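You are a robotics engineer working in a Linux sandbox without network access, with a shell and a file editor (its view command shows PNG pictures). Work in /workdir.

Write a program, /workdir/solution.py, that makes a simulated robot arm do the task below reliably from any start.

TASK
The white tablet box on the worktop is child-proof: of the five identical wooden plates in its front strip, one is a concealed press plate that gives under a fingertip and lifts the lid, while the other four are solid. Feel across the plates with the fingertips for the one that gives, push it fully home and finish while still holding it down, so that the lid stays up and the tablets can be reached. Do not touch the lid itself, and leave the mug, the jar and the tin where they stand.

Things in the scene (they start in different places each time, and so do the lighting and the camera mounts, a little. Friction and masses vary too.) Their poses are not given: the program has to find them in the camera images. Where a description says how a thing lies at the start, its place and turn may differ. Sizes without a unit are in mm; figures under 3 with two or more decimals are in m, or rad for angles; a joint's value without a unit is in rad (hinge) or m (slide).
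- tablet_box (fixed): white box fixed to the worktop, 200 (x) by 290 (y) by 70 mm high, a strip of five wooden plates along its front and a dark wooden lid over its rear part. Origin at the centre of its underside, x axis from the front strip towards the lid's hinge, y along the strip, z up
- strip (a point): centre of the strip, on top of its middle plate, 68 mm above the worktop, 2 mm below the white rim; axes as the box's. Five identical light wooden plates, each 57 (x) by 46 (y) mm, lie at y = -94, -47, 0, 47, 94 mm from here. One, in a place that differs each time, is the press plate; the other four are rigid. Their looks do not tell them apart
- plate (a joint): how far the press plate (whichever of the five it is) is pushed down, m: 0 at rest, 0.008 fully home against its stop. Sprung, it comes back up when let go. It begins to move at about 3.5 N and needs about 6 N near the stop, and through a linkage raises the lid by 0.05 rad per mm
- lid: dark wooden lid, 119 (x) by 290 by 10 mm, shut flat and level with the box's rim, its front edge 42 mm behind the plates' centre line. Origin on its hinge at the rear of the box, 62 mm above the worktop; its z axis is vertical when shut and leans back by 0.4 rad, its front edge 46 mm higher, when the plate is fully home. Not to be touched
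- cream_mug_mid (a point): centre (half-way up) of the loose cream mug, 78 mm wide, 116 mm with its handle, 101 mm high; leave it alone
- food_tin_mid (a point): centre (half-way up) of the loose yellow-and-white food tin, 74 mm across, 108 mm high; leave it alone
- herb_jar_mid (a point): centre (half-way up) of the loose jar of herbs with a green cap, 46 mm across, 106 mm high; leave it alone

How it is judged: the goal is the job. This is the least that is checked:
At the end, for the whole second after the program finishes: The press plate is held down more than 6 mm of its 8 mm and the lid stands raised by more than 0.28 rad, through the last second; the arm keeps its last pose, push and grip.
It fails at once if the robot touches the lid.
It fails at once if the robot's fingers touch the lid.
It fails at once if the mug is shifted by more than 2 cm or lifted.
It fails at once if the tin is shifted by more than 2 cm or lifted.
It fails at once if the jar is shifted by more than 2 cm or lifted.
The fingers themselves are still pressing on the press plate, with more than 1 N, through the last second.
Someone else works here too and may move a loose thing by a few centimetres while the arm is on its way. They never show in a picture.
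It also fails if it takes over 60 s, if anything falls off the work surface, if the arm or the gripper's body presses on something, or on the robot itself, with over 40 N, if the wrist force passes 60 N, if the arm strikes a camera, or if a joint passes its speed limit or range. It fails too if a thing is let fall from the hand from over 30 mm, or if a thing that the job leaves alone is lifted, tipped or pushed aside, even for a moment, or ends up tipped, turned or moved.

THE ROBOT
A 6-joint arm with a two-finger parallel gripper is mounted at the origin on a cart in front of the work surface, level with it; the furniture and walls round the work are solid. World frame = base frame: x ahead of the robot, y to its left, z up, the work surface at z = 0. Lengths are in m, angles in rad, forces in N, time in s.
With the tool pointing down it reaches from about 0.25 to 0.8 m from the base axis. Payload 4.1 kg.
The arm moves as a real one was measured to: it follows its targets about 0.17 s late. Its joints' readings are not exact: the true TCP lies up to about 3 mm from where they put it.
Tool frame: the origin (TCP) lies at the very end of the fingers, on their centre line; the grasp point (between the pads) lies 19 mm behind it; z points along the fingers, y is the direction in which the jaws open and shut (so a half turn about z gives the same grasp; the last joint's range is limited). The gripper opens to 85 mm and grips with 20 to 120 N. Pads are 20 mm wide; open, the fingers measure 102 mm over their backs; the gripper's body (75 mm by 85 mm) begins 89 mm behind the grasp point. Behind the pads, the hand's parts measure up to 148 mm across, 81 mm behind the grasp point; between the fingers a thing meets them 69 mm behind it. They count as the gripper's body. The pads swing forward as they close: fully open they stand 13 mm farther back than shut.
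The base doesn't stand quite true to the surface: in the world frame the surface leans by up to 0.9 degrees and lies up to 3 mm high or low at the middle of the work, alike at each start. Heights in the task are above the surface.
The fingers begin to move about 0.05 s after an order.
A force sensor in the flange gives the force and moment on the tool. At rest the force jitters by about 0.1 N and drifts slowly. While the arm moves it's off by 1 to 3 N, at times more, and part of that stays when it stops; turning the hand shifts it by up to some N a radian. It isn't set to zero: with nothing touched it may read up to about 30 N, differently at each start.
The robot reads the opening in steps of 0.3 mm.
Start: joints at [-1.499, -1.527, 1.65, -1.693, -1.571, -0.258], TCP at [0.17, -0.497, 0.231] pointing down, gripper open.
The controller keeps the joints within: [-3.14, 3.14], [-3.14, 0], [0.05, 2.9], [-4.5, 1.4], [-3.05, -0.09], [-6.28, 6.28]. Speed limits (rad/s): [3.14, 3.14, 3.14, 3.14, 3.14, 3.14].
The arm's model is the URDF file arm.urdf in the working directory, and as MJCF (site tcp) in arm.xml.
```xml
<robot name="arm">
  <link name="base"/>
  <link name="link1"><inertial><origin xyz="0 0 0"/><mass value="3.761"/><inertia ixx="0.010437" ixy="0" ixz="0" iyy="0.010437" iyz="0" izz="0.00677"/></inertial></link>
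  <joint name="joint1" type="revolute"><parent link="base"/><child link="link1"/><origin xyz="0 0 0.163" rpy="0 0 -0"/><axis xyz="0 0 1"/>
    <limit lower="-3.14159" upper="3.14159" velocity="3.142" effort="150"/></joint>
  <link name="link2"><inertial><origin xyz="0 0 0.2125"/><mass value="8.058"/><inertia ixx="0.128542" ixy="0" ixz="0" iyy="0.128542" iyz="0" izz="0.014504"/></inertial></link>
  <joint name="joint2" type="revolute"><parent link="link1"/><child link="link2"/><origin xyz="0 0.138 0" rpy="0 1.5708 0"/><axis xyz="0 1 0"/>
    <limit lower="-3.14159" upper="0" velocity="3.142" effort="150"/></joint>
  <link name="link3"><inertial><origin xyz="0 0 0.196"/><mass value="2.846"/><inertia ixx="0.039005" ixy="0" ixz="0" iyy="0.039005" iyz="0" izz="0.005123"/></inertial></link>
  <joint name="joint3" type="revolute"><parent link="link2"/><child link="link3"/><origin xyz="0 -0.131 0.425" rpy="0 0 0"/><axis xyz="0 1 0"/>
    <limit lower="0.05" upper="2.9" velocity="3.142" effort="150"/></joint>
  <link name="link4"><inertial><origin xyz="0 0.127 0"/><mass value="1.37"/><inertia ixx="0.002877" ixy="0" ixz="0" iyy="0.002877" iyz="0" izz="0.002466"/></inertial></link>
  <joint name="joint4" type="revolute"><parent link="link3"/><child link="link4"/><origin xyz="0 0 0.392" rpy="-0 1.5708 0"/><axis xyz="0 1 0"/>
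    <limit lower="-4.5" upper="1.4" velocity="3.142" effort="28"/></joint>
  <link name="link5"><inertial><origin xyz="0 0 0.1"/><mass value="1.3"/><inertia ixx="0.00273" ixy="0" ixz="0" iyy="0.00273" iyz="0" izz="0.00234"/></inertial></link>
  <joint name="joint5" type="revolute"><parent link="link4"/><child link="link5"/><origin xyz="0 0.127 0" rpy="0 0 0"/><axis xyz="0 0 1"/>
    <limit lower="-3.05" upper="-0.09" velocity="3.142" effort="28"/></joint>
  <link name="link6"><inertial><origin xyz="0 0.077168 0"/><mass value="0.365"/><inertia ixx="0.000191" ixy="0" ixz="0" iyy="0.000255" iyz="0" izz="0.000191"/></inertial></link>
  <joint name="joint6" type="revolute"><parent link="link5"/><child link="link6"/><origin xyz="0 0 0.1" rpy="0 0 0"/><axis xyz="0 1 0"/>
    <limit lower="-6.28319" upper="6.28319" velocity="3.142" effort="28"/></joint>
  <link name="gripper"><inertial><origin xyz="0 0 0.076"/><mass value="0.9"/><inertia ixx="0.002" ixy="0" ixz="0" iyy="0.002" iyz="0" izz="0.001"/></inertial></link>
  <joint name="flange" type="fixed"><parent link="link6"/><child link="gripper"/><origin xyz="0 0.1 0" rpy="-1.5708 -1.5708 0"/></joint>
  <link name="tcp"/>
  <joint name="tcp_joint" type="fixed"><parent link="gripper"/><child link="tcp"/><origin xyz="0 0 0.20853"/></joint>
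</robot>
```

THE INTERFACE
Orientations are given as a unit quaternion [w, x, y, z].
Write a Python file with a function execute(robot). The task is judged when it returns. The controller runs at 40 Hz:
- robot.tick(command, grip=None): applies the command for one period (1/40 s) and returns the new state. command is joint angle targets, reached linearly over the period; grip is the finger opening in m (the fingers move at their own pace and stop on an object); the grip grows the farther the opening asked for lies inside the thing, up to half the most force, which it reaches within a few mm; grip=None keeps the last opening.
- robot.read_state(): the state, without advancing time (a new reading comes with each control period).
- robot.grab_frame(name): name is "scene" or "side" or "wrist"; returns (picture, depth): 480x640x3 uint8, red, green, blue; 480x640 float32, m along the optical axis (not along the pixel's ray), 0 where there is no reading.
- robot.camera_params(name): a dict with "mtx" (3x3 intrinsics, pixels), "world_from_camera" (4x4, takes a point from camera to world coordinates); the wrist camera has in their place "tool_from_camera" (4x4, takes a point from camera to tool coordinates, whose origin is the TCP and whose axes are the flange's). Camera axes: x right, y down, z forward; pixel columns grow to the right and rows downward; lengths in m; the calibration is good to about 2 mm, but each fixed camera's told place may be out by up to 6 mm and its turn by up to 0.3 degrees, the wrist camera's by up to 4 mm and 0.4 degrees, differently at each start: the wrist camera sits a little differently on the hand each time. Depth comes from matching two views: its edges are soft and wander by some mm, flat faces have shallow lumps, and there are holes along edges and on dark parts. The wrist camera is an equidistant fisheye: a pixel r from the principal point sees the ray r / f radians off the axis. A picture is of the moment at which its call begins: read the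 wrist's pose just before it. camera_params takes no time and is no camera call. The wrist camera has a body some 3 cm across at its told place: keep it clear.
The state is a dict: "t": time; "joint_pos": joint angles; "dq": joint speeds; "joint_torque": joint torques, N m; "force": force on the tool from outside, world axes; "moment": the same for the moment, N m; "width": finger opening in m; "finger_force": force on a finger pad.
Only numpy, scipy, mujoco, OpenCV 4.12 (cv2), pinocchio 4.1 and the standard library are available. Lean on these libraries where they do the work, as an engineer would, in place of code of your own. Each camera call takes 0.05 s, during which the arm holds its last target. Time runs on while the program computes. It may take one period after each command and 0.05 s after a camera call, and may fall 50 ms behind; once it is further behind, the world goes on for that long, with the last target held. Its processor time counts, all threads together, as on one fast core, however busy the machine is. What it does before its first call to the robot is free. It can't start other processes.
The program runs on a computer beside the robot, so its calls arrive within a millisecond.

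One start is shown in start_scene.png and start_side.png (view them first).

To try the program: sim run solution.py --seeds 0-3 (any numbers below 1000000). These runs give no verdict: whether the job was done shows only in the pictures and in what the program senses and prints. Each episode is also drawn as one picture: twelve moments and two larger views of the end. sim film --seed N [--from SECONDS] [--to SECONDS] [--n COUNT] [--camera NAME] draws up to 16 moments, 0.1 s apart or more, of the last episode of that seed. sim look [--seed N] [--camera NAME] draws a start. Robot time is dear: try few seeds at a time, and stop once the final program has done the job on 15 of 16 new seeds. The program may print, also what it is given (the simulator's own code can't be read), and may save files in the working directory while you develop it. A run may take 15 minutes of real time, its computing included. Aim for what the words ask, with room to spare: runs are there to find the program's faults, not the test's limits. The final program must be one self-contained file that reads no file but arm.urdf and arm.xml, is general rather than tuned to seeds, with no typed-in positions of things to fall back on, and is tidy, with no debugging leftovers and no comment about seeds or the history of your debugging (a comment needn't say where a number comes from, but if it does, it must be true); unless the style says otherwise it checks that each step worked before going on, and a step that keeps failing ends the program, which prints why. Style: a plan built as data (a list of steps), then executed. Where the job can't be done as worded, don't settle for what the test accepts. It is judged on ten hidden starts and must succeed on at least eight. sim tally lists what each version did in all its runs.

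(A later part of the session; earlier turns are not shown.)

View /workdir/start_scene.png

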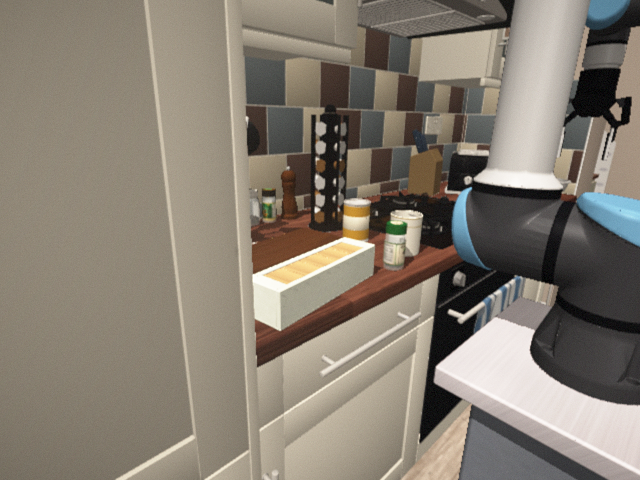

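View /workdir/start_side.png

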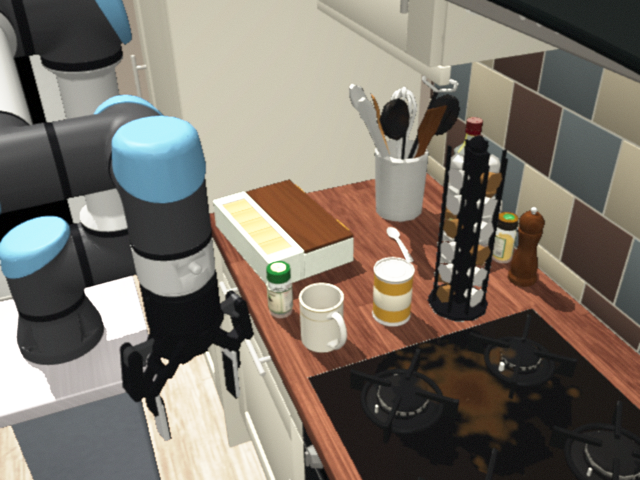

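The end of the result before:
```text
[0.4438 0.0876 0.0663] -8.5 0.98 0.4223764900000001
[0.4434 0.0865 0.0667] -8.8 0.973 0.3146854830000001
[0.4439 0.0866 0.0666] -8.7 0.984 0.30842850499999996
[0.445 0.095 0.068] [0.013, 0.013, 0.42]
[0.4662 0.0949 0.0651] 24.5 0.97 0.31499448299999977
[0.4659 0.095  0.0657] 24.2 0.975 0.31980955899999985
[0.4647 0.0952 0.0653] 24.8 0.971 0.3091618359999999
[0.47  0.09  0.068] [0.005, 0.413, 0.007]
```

```bash
cd /workdir; sim run solution.py --seeds 3-6
```

```text
seed 3: ran (21.09 s, 0.52 s of it while the program computed)
  peaks (forces smoothed over 0.04 s; joint_speed as a share of its limit): {'wrist_N': 18.19, 'joint_speed': 0.29}
  printed:
    find the box: strip near [0.485 0.06 ], match 0.96
    shut the fingers: shut
    move over the strip: arrived
    locate the strip: at [0.4782 0.0737 0.068 ], turned 16.0 deg, match 0.98
    feel plate 1: solid (top at z = 0.0651, 0.1 mm at 9.4 N)
    feel plate 2: gives (top at z = 0.0657, 2.5 mm at 4.9 N)
    push the plate home: 8.3 mm down at 17.3 N
    confirm the box is open: lid raised 0.42 rad, plate held 8.3 mm down at 17.3 N
    Done: the plate is held home and the lid is up.
seed 4: ran (20.22 s, 0.47 s of it while the program computed)
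  peaks (forces smoothed over 0.04 s; joint_speed as a share of its limit): {'wrist_N': 19.66, 'joint_speed': 0.29}
  printed:
    find the box: strip near [0.48 0.06], match 0.96
    shut the fingers: shut
    move over the strip: arrived
    locate the strip: at [0.484  0.0698 0.0624], turned -30.5 deg, match 0.97
    feel plate 1: solid (top at z = 0.0655, 0.1 mm at 9.8 N)
    feel plate 2: gives (top at z = 0.0659, 2.5 mm at 4.8 N)
    push the plate home: 8.2 mm down at 15.9 N
    confirm the box is open: lid raised 0.42 rad, plate held 8.2 mm down at 15.9 N
    Done: the plate is held home and the lid is up.
seed 5: ran (17.07 s, 0.49 s of it while the program computed)
  peaks (forces smoothed over 0.04 s; joint_speed as a share of its limit): {'wrist_N': 21.3, 'joint_speed': 0.29}
  printed:
    find the box: strip near [0.43  0.025], match 0.98
    shut the fingers: shut
    move over the strip: arrived
    locate the strip: at [0.428  0.0277 0.0646], turned 8.5 deg, match 0.97
    feel plate 1: gives (top at z = 0.0649, 2.5 mm at 4.0 N)
    push the plate home: 8.2 mm down at 16.0 N
    confirm the box is open: lid raised 0.41 rad, plate held 8.2 mm down at 16.1 N
    Done: the plate is held home and the lid is up.
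seed 6: ran (22.12 s, 0.47 s of it while the program computed)
  peaks (forces smoothed over 0.04 s; joint_speed as a share of its limit): {'wrist_N': 19.54, 'joint_speed': 0.3}
  printed:
    find the box: strip near [0.485 0.105], match 0.98
    shut the fingers: shut
    move over the strip: arrived
    locate the strip: at [0.475  0.1106 0.0684], turned -7.0 deg, match 0.98
    feel plate 1: solid (top at z = 0.0657, 0.1 mm at 9.5 N)
    feel plate 2: gives (top at z = 0.0662, 2.5 mm at 4.7 N)
    push the plate home: 8.2 mm down at 16.0 N
    confirm the box is open: lid raised 0.42 rad, plate held 8.2 mm down at 16.0 N
    Done: the plate is held home and the lid is up.
seed 3 drawn, picture: /workdir/pics/film_10_3.png
seed 4 drawn, picture: /workdir/pics/film_10_4.png
seed 5 drawn, picture: /workdir/pics/film_10_5.png
seed 6 drawn, picture: /workdir/pics/film_10_6.png
4 run
```

View /workdir/pics/film_10_4.png

View /workdir/pics/film_10_3.png

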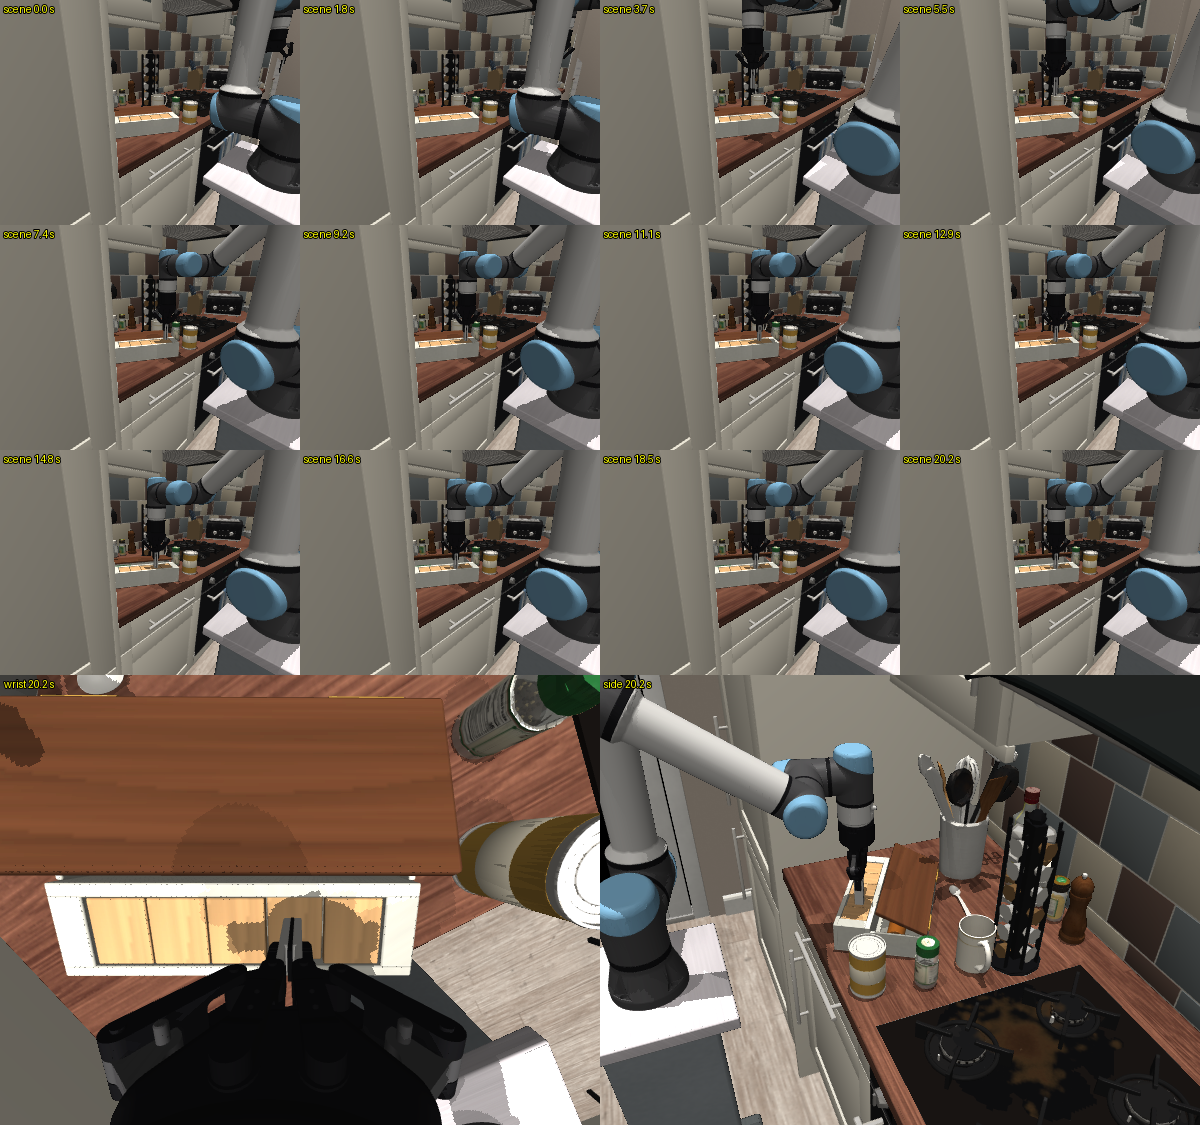

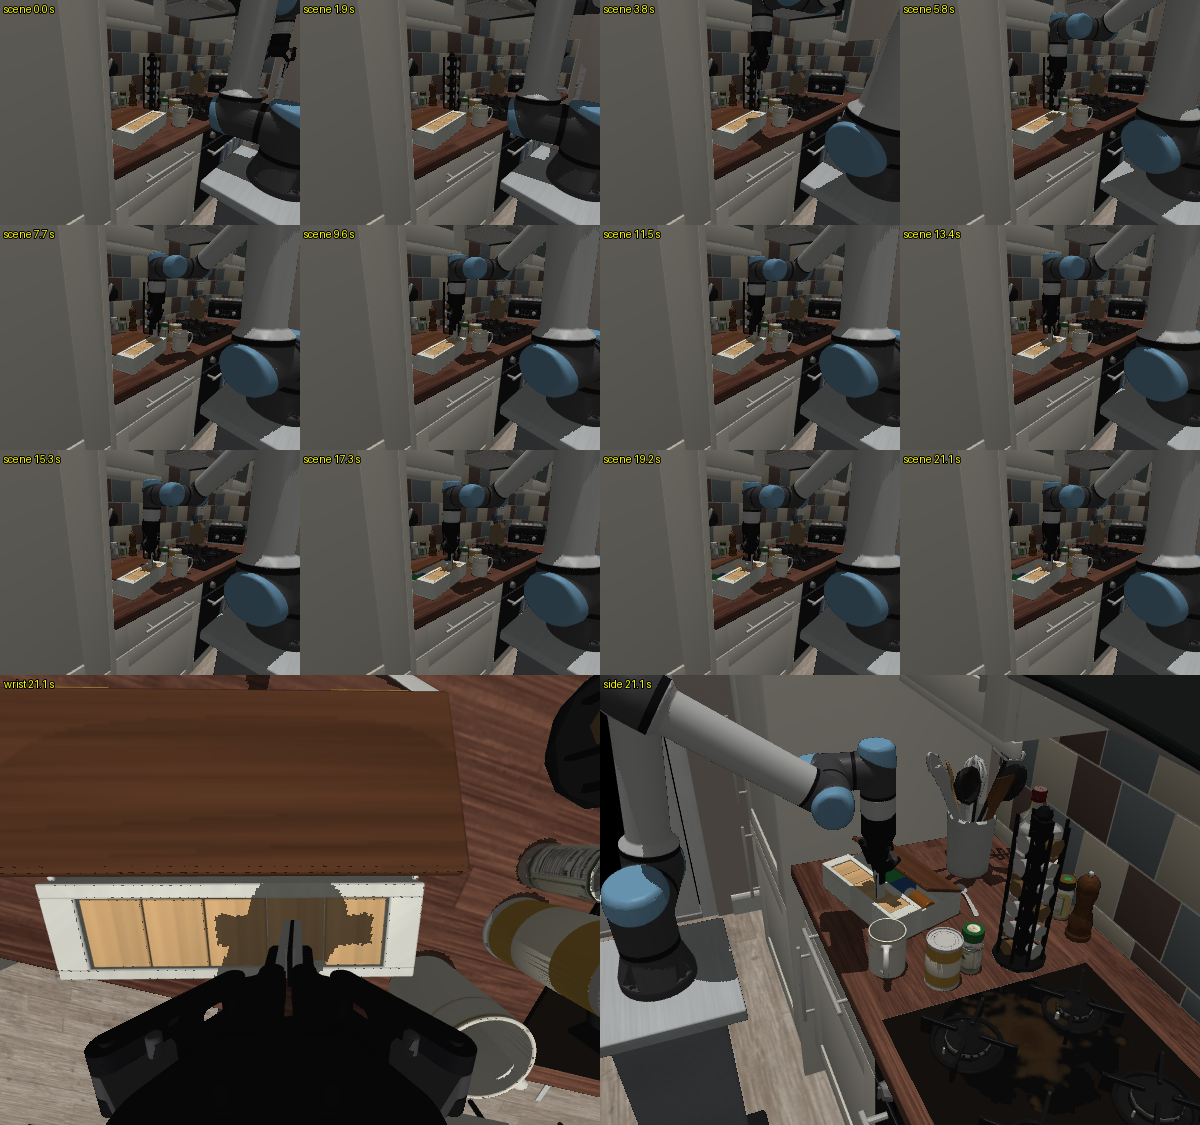

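```bash
cd /workdir; sim run solution.py --seeds 100-107 | grep -v -E "shut the|arrived|printed|drawn"
```

```text
seed 100: ran (21.15 s, 0.47 s of it while the program computed)
  peaks (forces smoothed over 0.04 s; joint_speed as a share of its limit): {'wrist_N': 21.8, 'joint_speed': 0.29}
    find the box: strip near [0.44 0.08], match 0.96
    locate the strip: at [0.4372 0.0959 0.0659], turned -11.0 deg, match 0.98
    feel plate 1: solid (top at z = 0.0657, 0.1 mm at 9.6 N)
    feel plate 2: gives (top at z = 0.0662, 2.5 mm at 4.2 N)
    push the plate home: 8.2 mm down at 16.0 N
    confirm the box is open: lid raised 0.42 rad, plate held 8.2 mm down at 16.0 N
    Done: the plate is held home and the lid is up.
seed 101: ran (21.63 s, 0.48 s of it while the program computed)
  peaks (forces smoothed over 0.04 s; joint_speed as a share of its limit): {'wrist_N': 19.43, 'joint_speed': 0.3}
    find the box: strip near [0.455 0.1  ], match 0.95
    locate the strip: at [0.4524 0.1126 0.0672], turned -9.5 deg, match 0.97
    feel plate 1: solid (top at z = 0.0658, 0.1 mm at 10.8 N)
    feel plate 2: gives (top at z = 0.0663, 2.5 mm at 5.0 N)
    push the plate home: 8.2 mm down at 16.0 N
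    confirm the box is open: lid raised 0.42 rad, plate held 8.2 mm down at 16.0 N
    Done: the plate is held home and the lid is up.
seed 102: ran (30.83 s, 0.48 s of it while the program computed)
  peaks (forces smoothed over 0.04 s; joint_speed as a share of its limit): {'wrist_N': 19.51, 'joint_speed': 0.29}
    find the box: strip near [0.465 0.065], match 0.90
    locate the strip: at [0.4708 0.0741 0.062 ], turned 25.0 deg, match 0.98
    feel plate 1: solid (top at z = 0.0651, 0.1 mm at 9.5 N)
    feel plate 2: solid (top at z = 0.0657, 0.1 mm at 9.2 N)
    feel plate 3: solid (top at z = 0.0663, 0.1 mm at 10.2 N)
    feel plate 4: solid (top at z = 0.0668, 0.1 mm at 10.2 N)
    feel plate 5: gives (top at z = 0.0675, 2.6 mm at 4.0 N)
    push the plate home: 8.2 mm down at 15.6 N
    confirm the box is open: lid raised 0.41 rad, plate held 8.2 mm down at 15.7 N
    Done: the plate is held home and the lid is up.
seed 103: ran (21.67 s, 0.47 s of it while the program computed)
  peaks (forces smoothed over 0.04 s; joint_speed as a share of its limit): {'wrist_N': 21.43, 'joint_speed': 0.29}
    find the box: strip near [0.435 0.135], match 0.88
    locate the strip: at [0.438  0.1425 0.067 ], turned -2.0 deg, match 0.97
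    feel plate 1: solid (top at z = 0.0662, 0.1 mm at 9.6 N)
    feel plate 2: gives (top at z = 0.0667, 2.5 mm at 4.0 N)
    push the plate home: 8.2 mm down at 16.3 N
    confirm the box is open: lid raised 0.42 rad, plate held 8.2 mm down at 16.3 N
    Done: the plate is held home and the lid is up.
seed 104: ran (21.6 s, 0.45 s of it while the program computed)
  peaks (forces smoothed over 0.04 s; joint_speed as a share of its limit): {'wrist_N': 21.02, 'joint_speed': 0.29}
    find the box: strip near [0.45  0.015], match 0.96
    locate the strip: at [0.4498 0.0195 0.0672], turned 2.0 deg, match 0.98
    feel plate 1: solid (top at z = 0.0648, 0.1 mm at 9.7 N)
    feel plate 2: gives (top at z = 0.0652, 2.5 mm at 4.9 N)
    push the plate home: 8.2 mm down at 16.0 N
    confirm the box is open: lid raised 0.42 rad, plate held 8.2 mm down at 15.9 N
    Done: the plate is held home and the lid is up.
seed 105: ran (32.4 s, 0.47 s of it while the program computed)
  peaks (forces smoothed over 0.04 s; joint_speed as a share of its limit): {'wrist_N': 19.22, 'joint_speed': 0.29}
    find the box: strip near [0.455 0.13 ], match 0.94
    locate the strip: at [0.449  0.1425 0.0686], turned -16.0 deg, match 0.99
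    feel plate 1: solid (top at z = 0.0663, 0.1 mm at 10.5 N)
    feel plate 2: solid (top at z = 0.0668, 0.1 mm at 9.4 N)
    feel plate 3: solid (top at z = 0.0672, 0.1 mm at 9.7 N)
    feel plate 4: solid (top at z = 0.0677, 0.1 mm at 10.1 N)
    feel plate 5: gives (top at z = 0.0682, 2.5 mm at 3.4 N)
    push the plate home: 8.3 mm down at 16.8 N
    confirm the box is open: lid raised 0.42 rad, plate held 8.3 mm down at 16.8 N
    Done: the plate is held home and the lid is up.
seed 106: ran (24.86 s, 0.48 s of it while the program computed)
  peaks (forces smoothed over 0.04 s; joint_speed as a share of its limit): {'wrist_N': 23.02, 'joint_speed': 0.29}
    find the box: strip near [0.435 0.025], match 0.98
    locate the strip: at [0.4364 0.0254 0.0662], turned 14.0 deg, match 0.98
    feel plate 1: solid (top at z = 0.0648, 0.1 mm at 10.2 N)
    feel plate 2: solid (top at z = 0.0653, 0.1 mm at 10.3 N)
    feel plate 3: gives (top at z = 0.0659, 2.5 mm at 3.8 N)
    push the plate home: 8.2 mm down at 16.2 N
    confirm the box is open: lid raised 0.41 rad, plate held 8.2 mm down at 16.2 N
    Done: the plate is held home and the lid is up.
seed 107: ran (17.01 s, 0.48 s of it while the program computed)
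  peaks (forces smoothed over 0.04 s; joint_speed as a share of its limit): {'wrist_N': 21.99, 'joint_speed': 0.29}
    find the box: strip near [0.42  0.045], match 0.97
    locate the strip: at [0.4227 0.0389 0.064 ], turned -3.0 deg, match 0.98
    feel plate 1: gives (top at z = 0.0651, 2.5 mm at 3.5 N)
    push the plate home: 8.2 mm down at 15.8 N
    confirm the box is open: lid raised 0.41 rad, plate held 8.2 mm down at 15.9 N
    Done: the plate is held home and the lid is up.
8 run
```

```bash
cd /workdir; cp pics/film_*_105.png dev/f105.png; ls pics
```

View /workdir/dev/f105.png

```text
film_10_3.png
film_10_4.png
film_10_5.png
film_10_6.png
film_18_100.png
film_18_101.png
film_18_102.png
film_18_103.png
film_18_104.png
film_18_105.png
film_18_106.png
film_18_107.png
film_6_1.png
film_6_2.png
```

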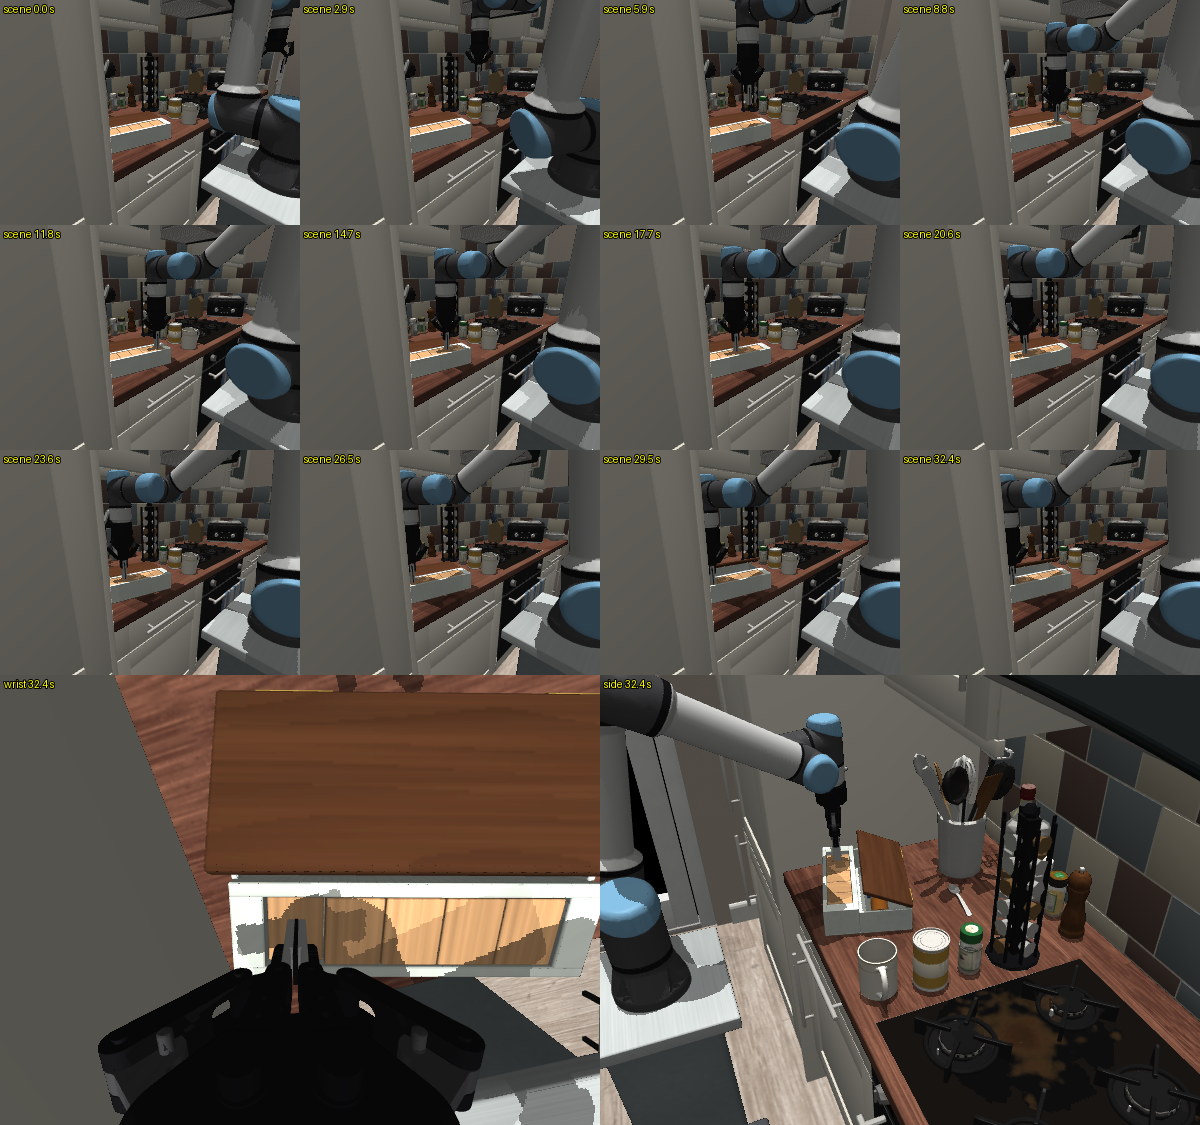

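```bash
cd /workdir; sim run solution.py --seeds 108-115 | grep -v -E "shut the|arrived|printed|drawn|solid"; sim tally; python3 - <<'E'
import cv2,glob,numpy as np
fs=sorted(glob.glob('pics/film_*_1[01][0-9].png'),key=lambda f:f[-7:])
ims=[cv2.resize(cv2.imread(f)[675:],(800,300)) for f in fs]
for im,f in zip(ims,fs): cv2.putText(im,f[-7:-4],(330,25),0,.8,(0,255,0),2)
ims+=[np.zeros_like(ims[0])]*(18-len(ims))
cv2.imwrite('dev/ends.png',np.vstack([np.hstack(ims[i:i+3]) for i in range(0,18,3)]))
E
```

View /workdir/dev/ends.png

```text
seed 108: ran (24.53 s, 0.48 s of it while the program computed)
  peaks (forces smoothed over 0.04 s; joint_speed as a share of its limit): {'wrist_N': 19.3, 'joint_speed': 0.3}
    find the box: strip near [0.49 0.06], match 0.92
    locate the strip: at [0.4855 0.0735 0.0648], turned -2.0 deg, match 0.97
    feel plate 3: gives (top at z = 0.0662, 2.5 mm at 4.4 N)
    push the plate home: 8.3 mm down at 16.0 N
    confirm the box is open: lid raised 0.42 rad, plate held 8.3 mm down at 15.9 N
    Done: the plate is held home and the lid is up.
seed 109: ran (17.49 s, 0.47 s of it while the program computed)
  peaks (forces smoothed over 0.04 s; joint_speed as a share of its limit): {'wrist_N': 20.95, 'joint_speed': 0.29}
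    find the box: strip near [0.43  0.045], match 0.97
    locate the strip: at [0.4315 0.03   0.0652], turned -1.5 deg, match 0.98
    feel plate 1: gives (top at z = 0.0649, 2.5 mm at 3.8 N)
    push the plate home: 8.2 mm down at 16.0 N
    confirm the box is open: lid raised 0.41 rad, plate held 8.2 mm down at 16.0 N
    Done: the plate is held home and the lid is up.
seed 110: ran (25.34 s, 0.47 s of it while the program computed)
  peaks (forces smoothed over 0.04 s; joint_speed as a share of its limit): {'wrist_N': 20.79, 'joint_speed': 0.3}
    find the box: strip near [0.45  0.115], match 0.97
    locate the strip: at [0.4518 0.136  0.0674], turned -10.5 deg, match 0.97
    feel plate 3: gives (top at z = 0.0671, 2.6 mm at 4.0 N)
    push the plate home: 8.3 mm down at 16.3 N
    confirm the box is open: lid raised 0.42 rad, plate held 8.3 mm down at 16.4 N
    Done: the plate is held home and the lid is up.
seed 111: ran (32.73 s, 0.46 s of it while the program computed)
  peaks (forces smoothed over 0.04 s; joint_speed as a share of its limit): {'wrist_N': 19.63, 'joint_speed': 0.29}
    find the box: strip near [0.42  0.125], match 0.94
    locate the strip: at [0.4124 0.1243 0.0675], turned -4.5 deg, match 0.99
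    feel plate 5: gives (top at z = 0.0683, 2.6 mm at 4.3 N)
    push the plate home: 8.3 mm down at 16.0 N
    confirm the box is open: lid raised 0.41 rad, plate held 8.3 mm down at 16.0 N
    Done: the plate is held home and the lid is up.
seed 112: ran (20.87 s, 0.47 s of it while the program computed)
  peaks (forces smoothed over 0.04 s; joint_speed as a share of its limit): {'wrist_N': 19.16, 'joint_speed': 0.29}
    find the box: strip near [0.45  0.035], match 0.96
    locate the strip: at [0.4465 0.0403 0.065 ], turned -11.5 deg, match 0.98
    feel plate 2: gives (top at z = 0.0655, 2.5 mm at 5.0 N)
    push the plate home: 8.2 mm down at 15.6 N
    confirm the box is open: lid raised 0.42 rad, plate held 8.2 mm down at 15.7 N
    Done: the plate is held home and the lid is up.
seed 113: ran (28.72 s, 0.47 s of it while the program computed)
  peaks (forces smoothed over 0.04 s; joint_speed as a share of its limit): {'wrist_N': 18.39, 'joint_speed': 0.3}
    find the box: strip near [0.42 0.14], match 0.97
    locate the strip: at [0.4231 0.1413 0.0689], turned -5.5 deg, match 0.97
    feel plate 4: gives (top at z = 0.0678, 2.5 mm at 4.6 N)
    push the plate home: 8.2 mm down at 17.9 N
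    confirm the box is open: lid raised 0.42 rad, plate held 8.2 mm down at 17.8 N
    Done: the plate is held home and the lid is up.
seed 114: ran (16.66 s, 0.48 s of it while the program computed)
  peaks (forces smoothed over 0.04 s; joint_speed as a share of its limit): {'wrist_N': 20.69, 'joint_speed': 0.3}
    find the box: strip near [0.465 0.045], match 0.97
    locate the strip: at [0.4616 0.0425 0.0627], turned -10.0 deg, match 0.98
    feel plate 1: gives (top at z = 0.0651, 2.5 mm at 4.0 N)
    push the plate home: 8.2 mm down at 16.1 N
    confirm the box is open: lid raised 0.41 rad, plate held 8.2 mm down at 16.0 N
    Done: the plate is held home and the lid is up.
seed 115: ran (19.92 s, 0.47 s of it while the program computed)
  peaks (forces smoothed over 0.04 s; joint_speed as a share of its limit): {'wrist_N': 20.6, 'joint_speed': 0.29}
    find the box: strip near [0.43  0.135], match 0.96
    locate the strip: at [0.4216 0.1394 0.0616], turned -9.5 deg, match 0.98
    feel plate 2: gives (top at z = 0.0668, 2.5 mm at 4.4 N)
    push the plate home: 8.2 mm down at 15.8 N
    confirm the box is open: lid raised 0.41 rad, plate held 8.2 mm down at 15.7 N
    Done: the plate is held home and the lid is up.
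8 run
version 1, dev/grab.py: 4 runs, on seeds 0-3; peak wrist force 0 N, highest fall 0 mm, largest shift of a thing to be left alone 0 mm
version 2, dev/exp.py: 2 runs, on seeds 1-2; peak wrist force 24 N, highest fall 0 mm, largest shift of a thing to be left alone 0 mm
version 3, solution.py as it stands: 20 runs, on seeds 3-6,100-115; peak wrist force 23 N, highest fall 0 mm, largest shift of a thing to be left alone 0 mm
```

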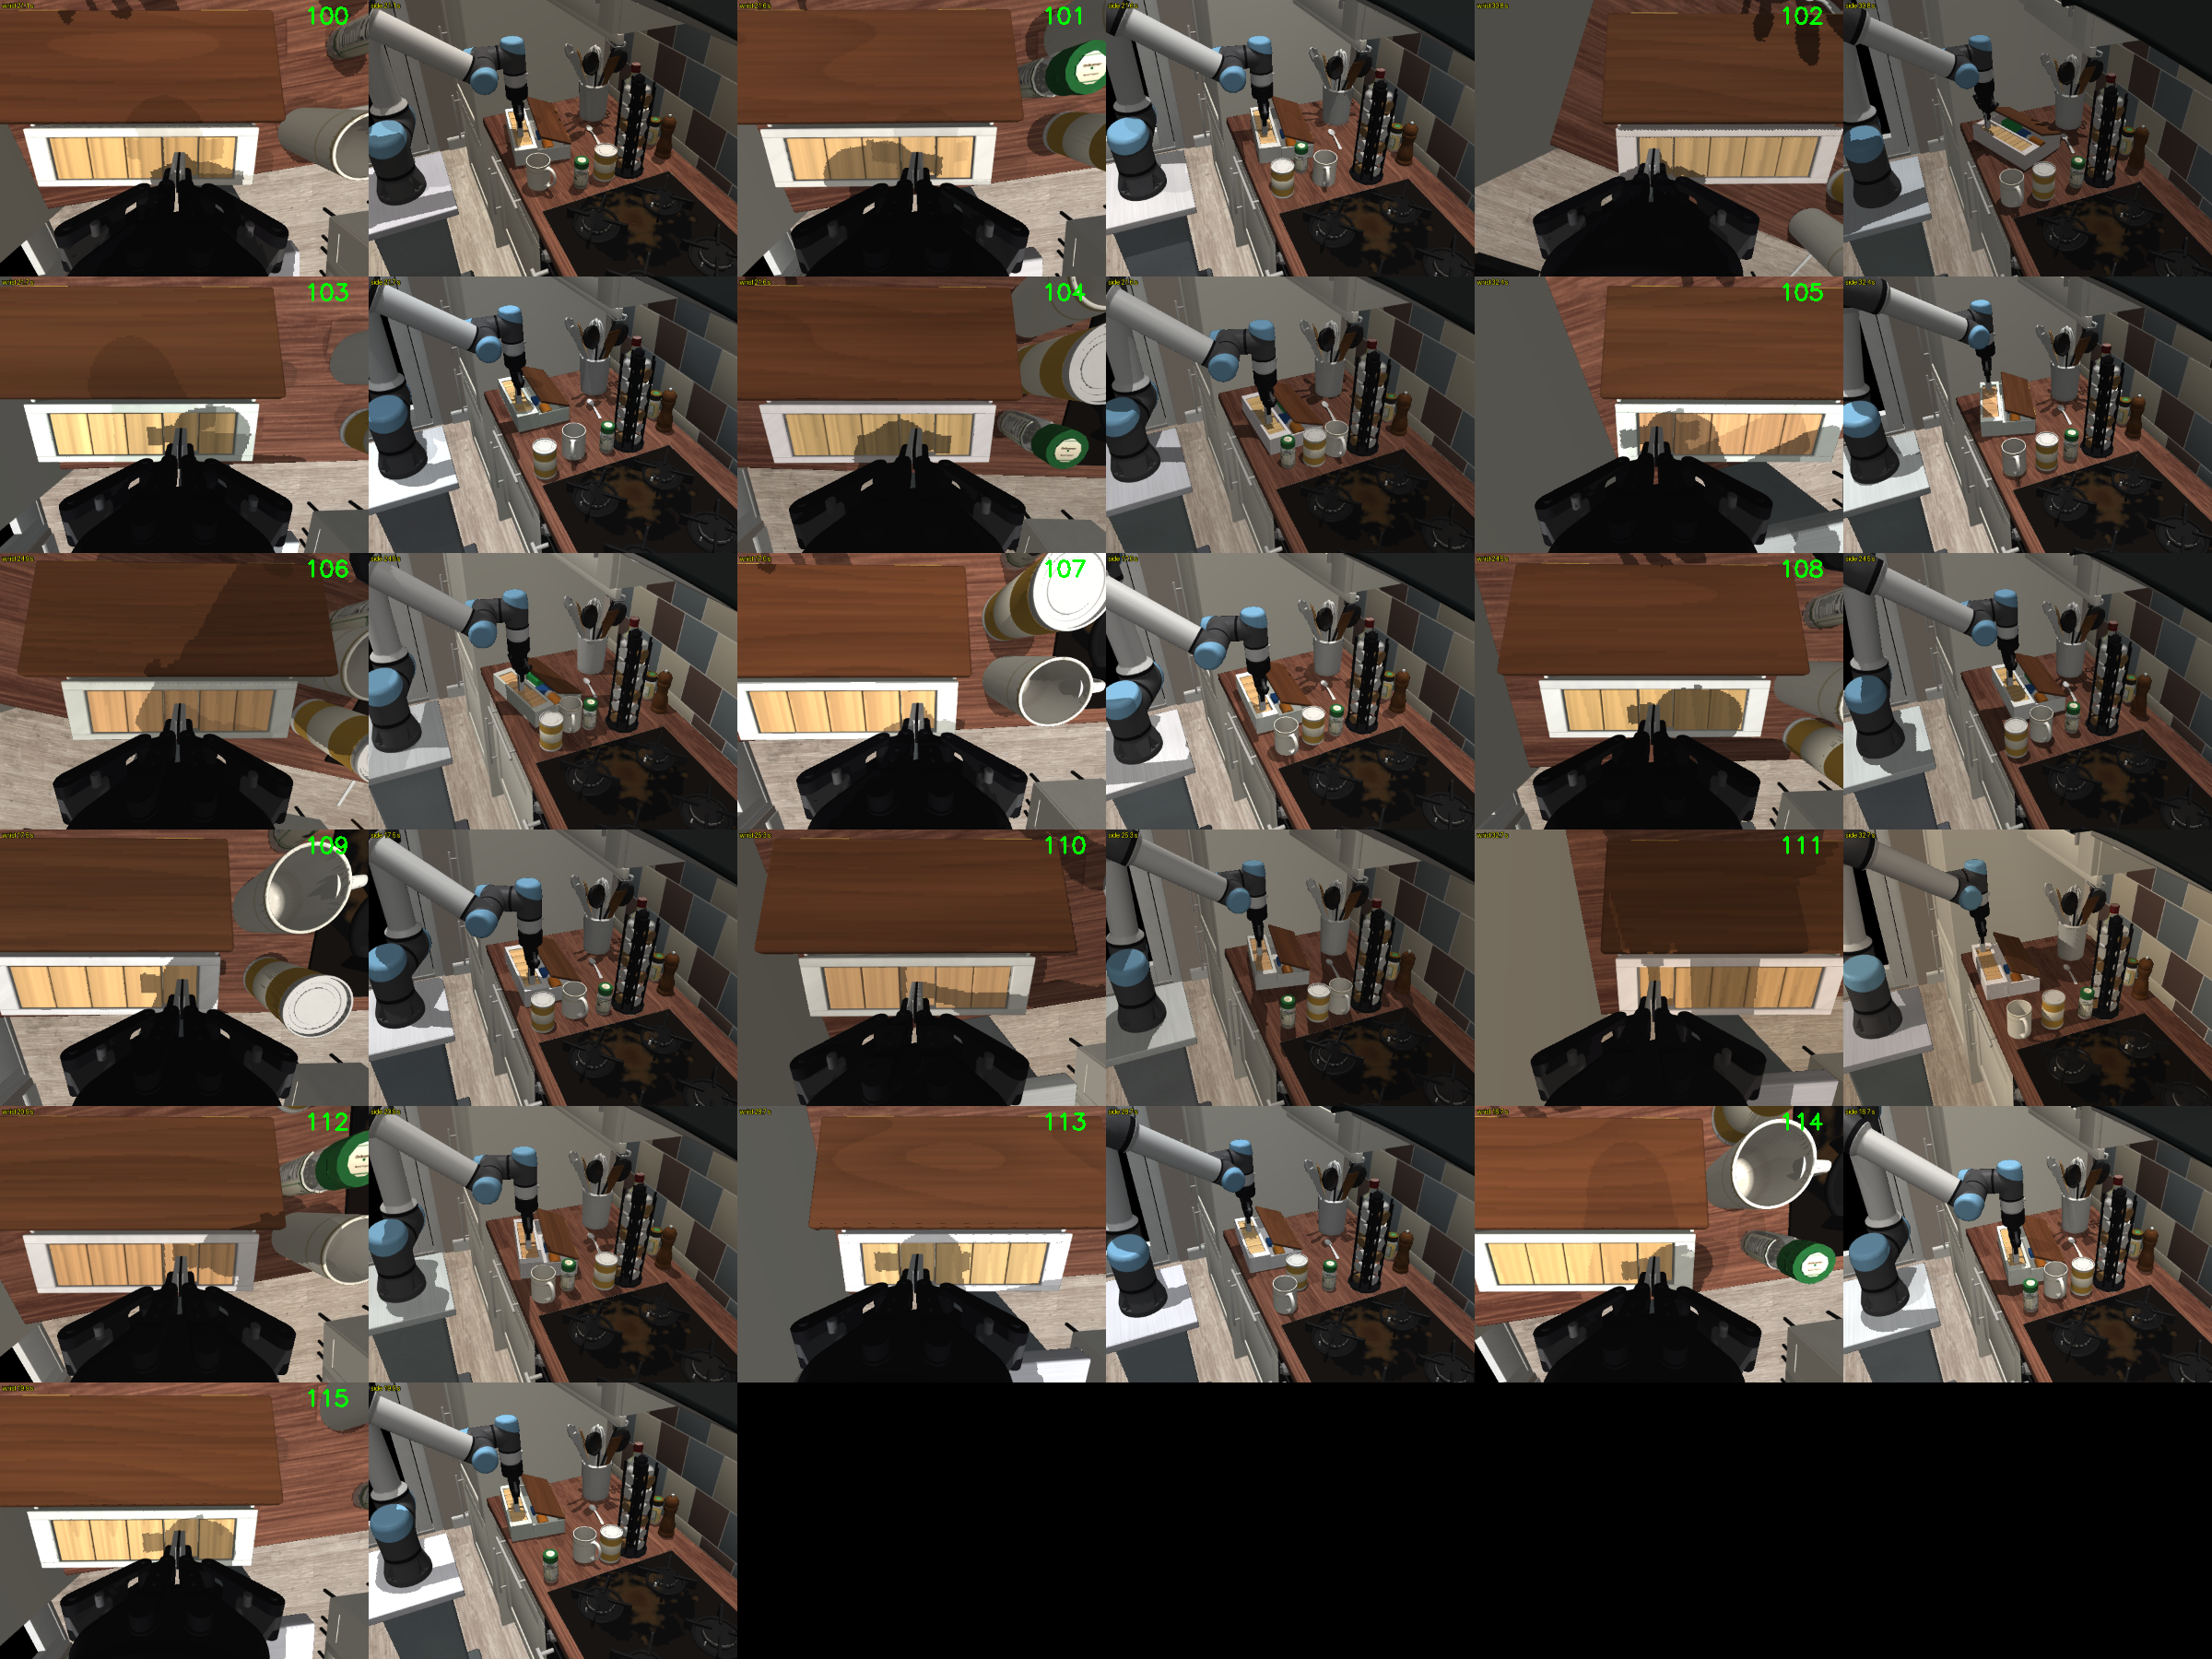

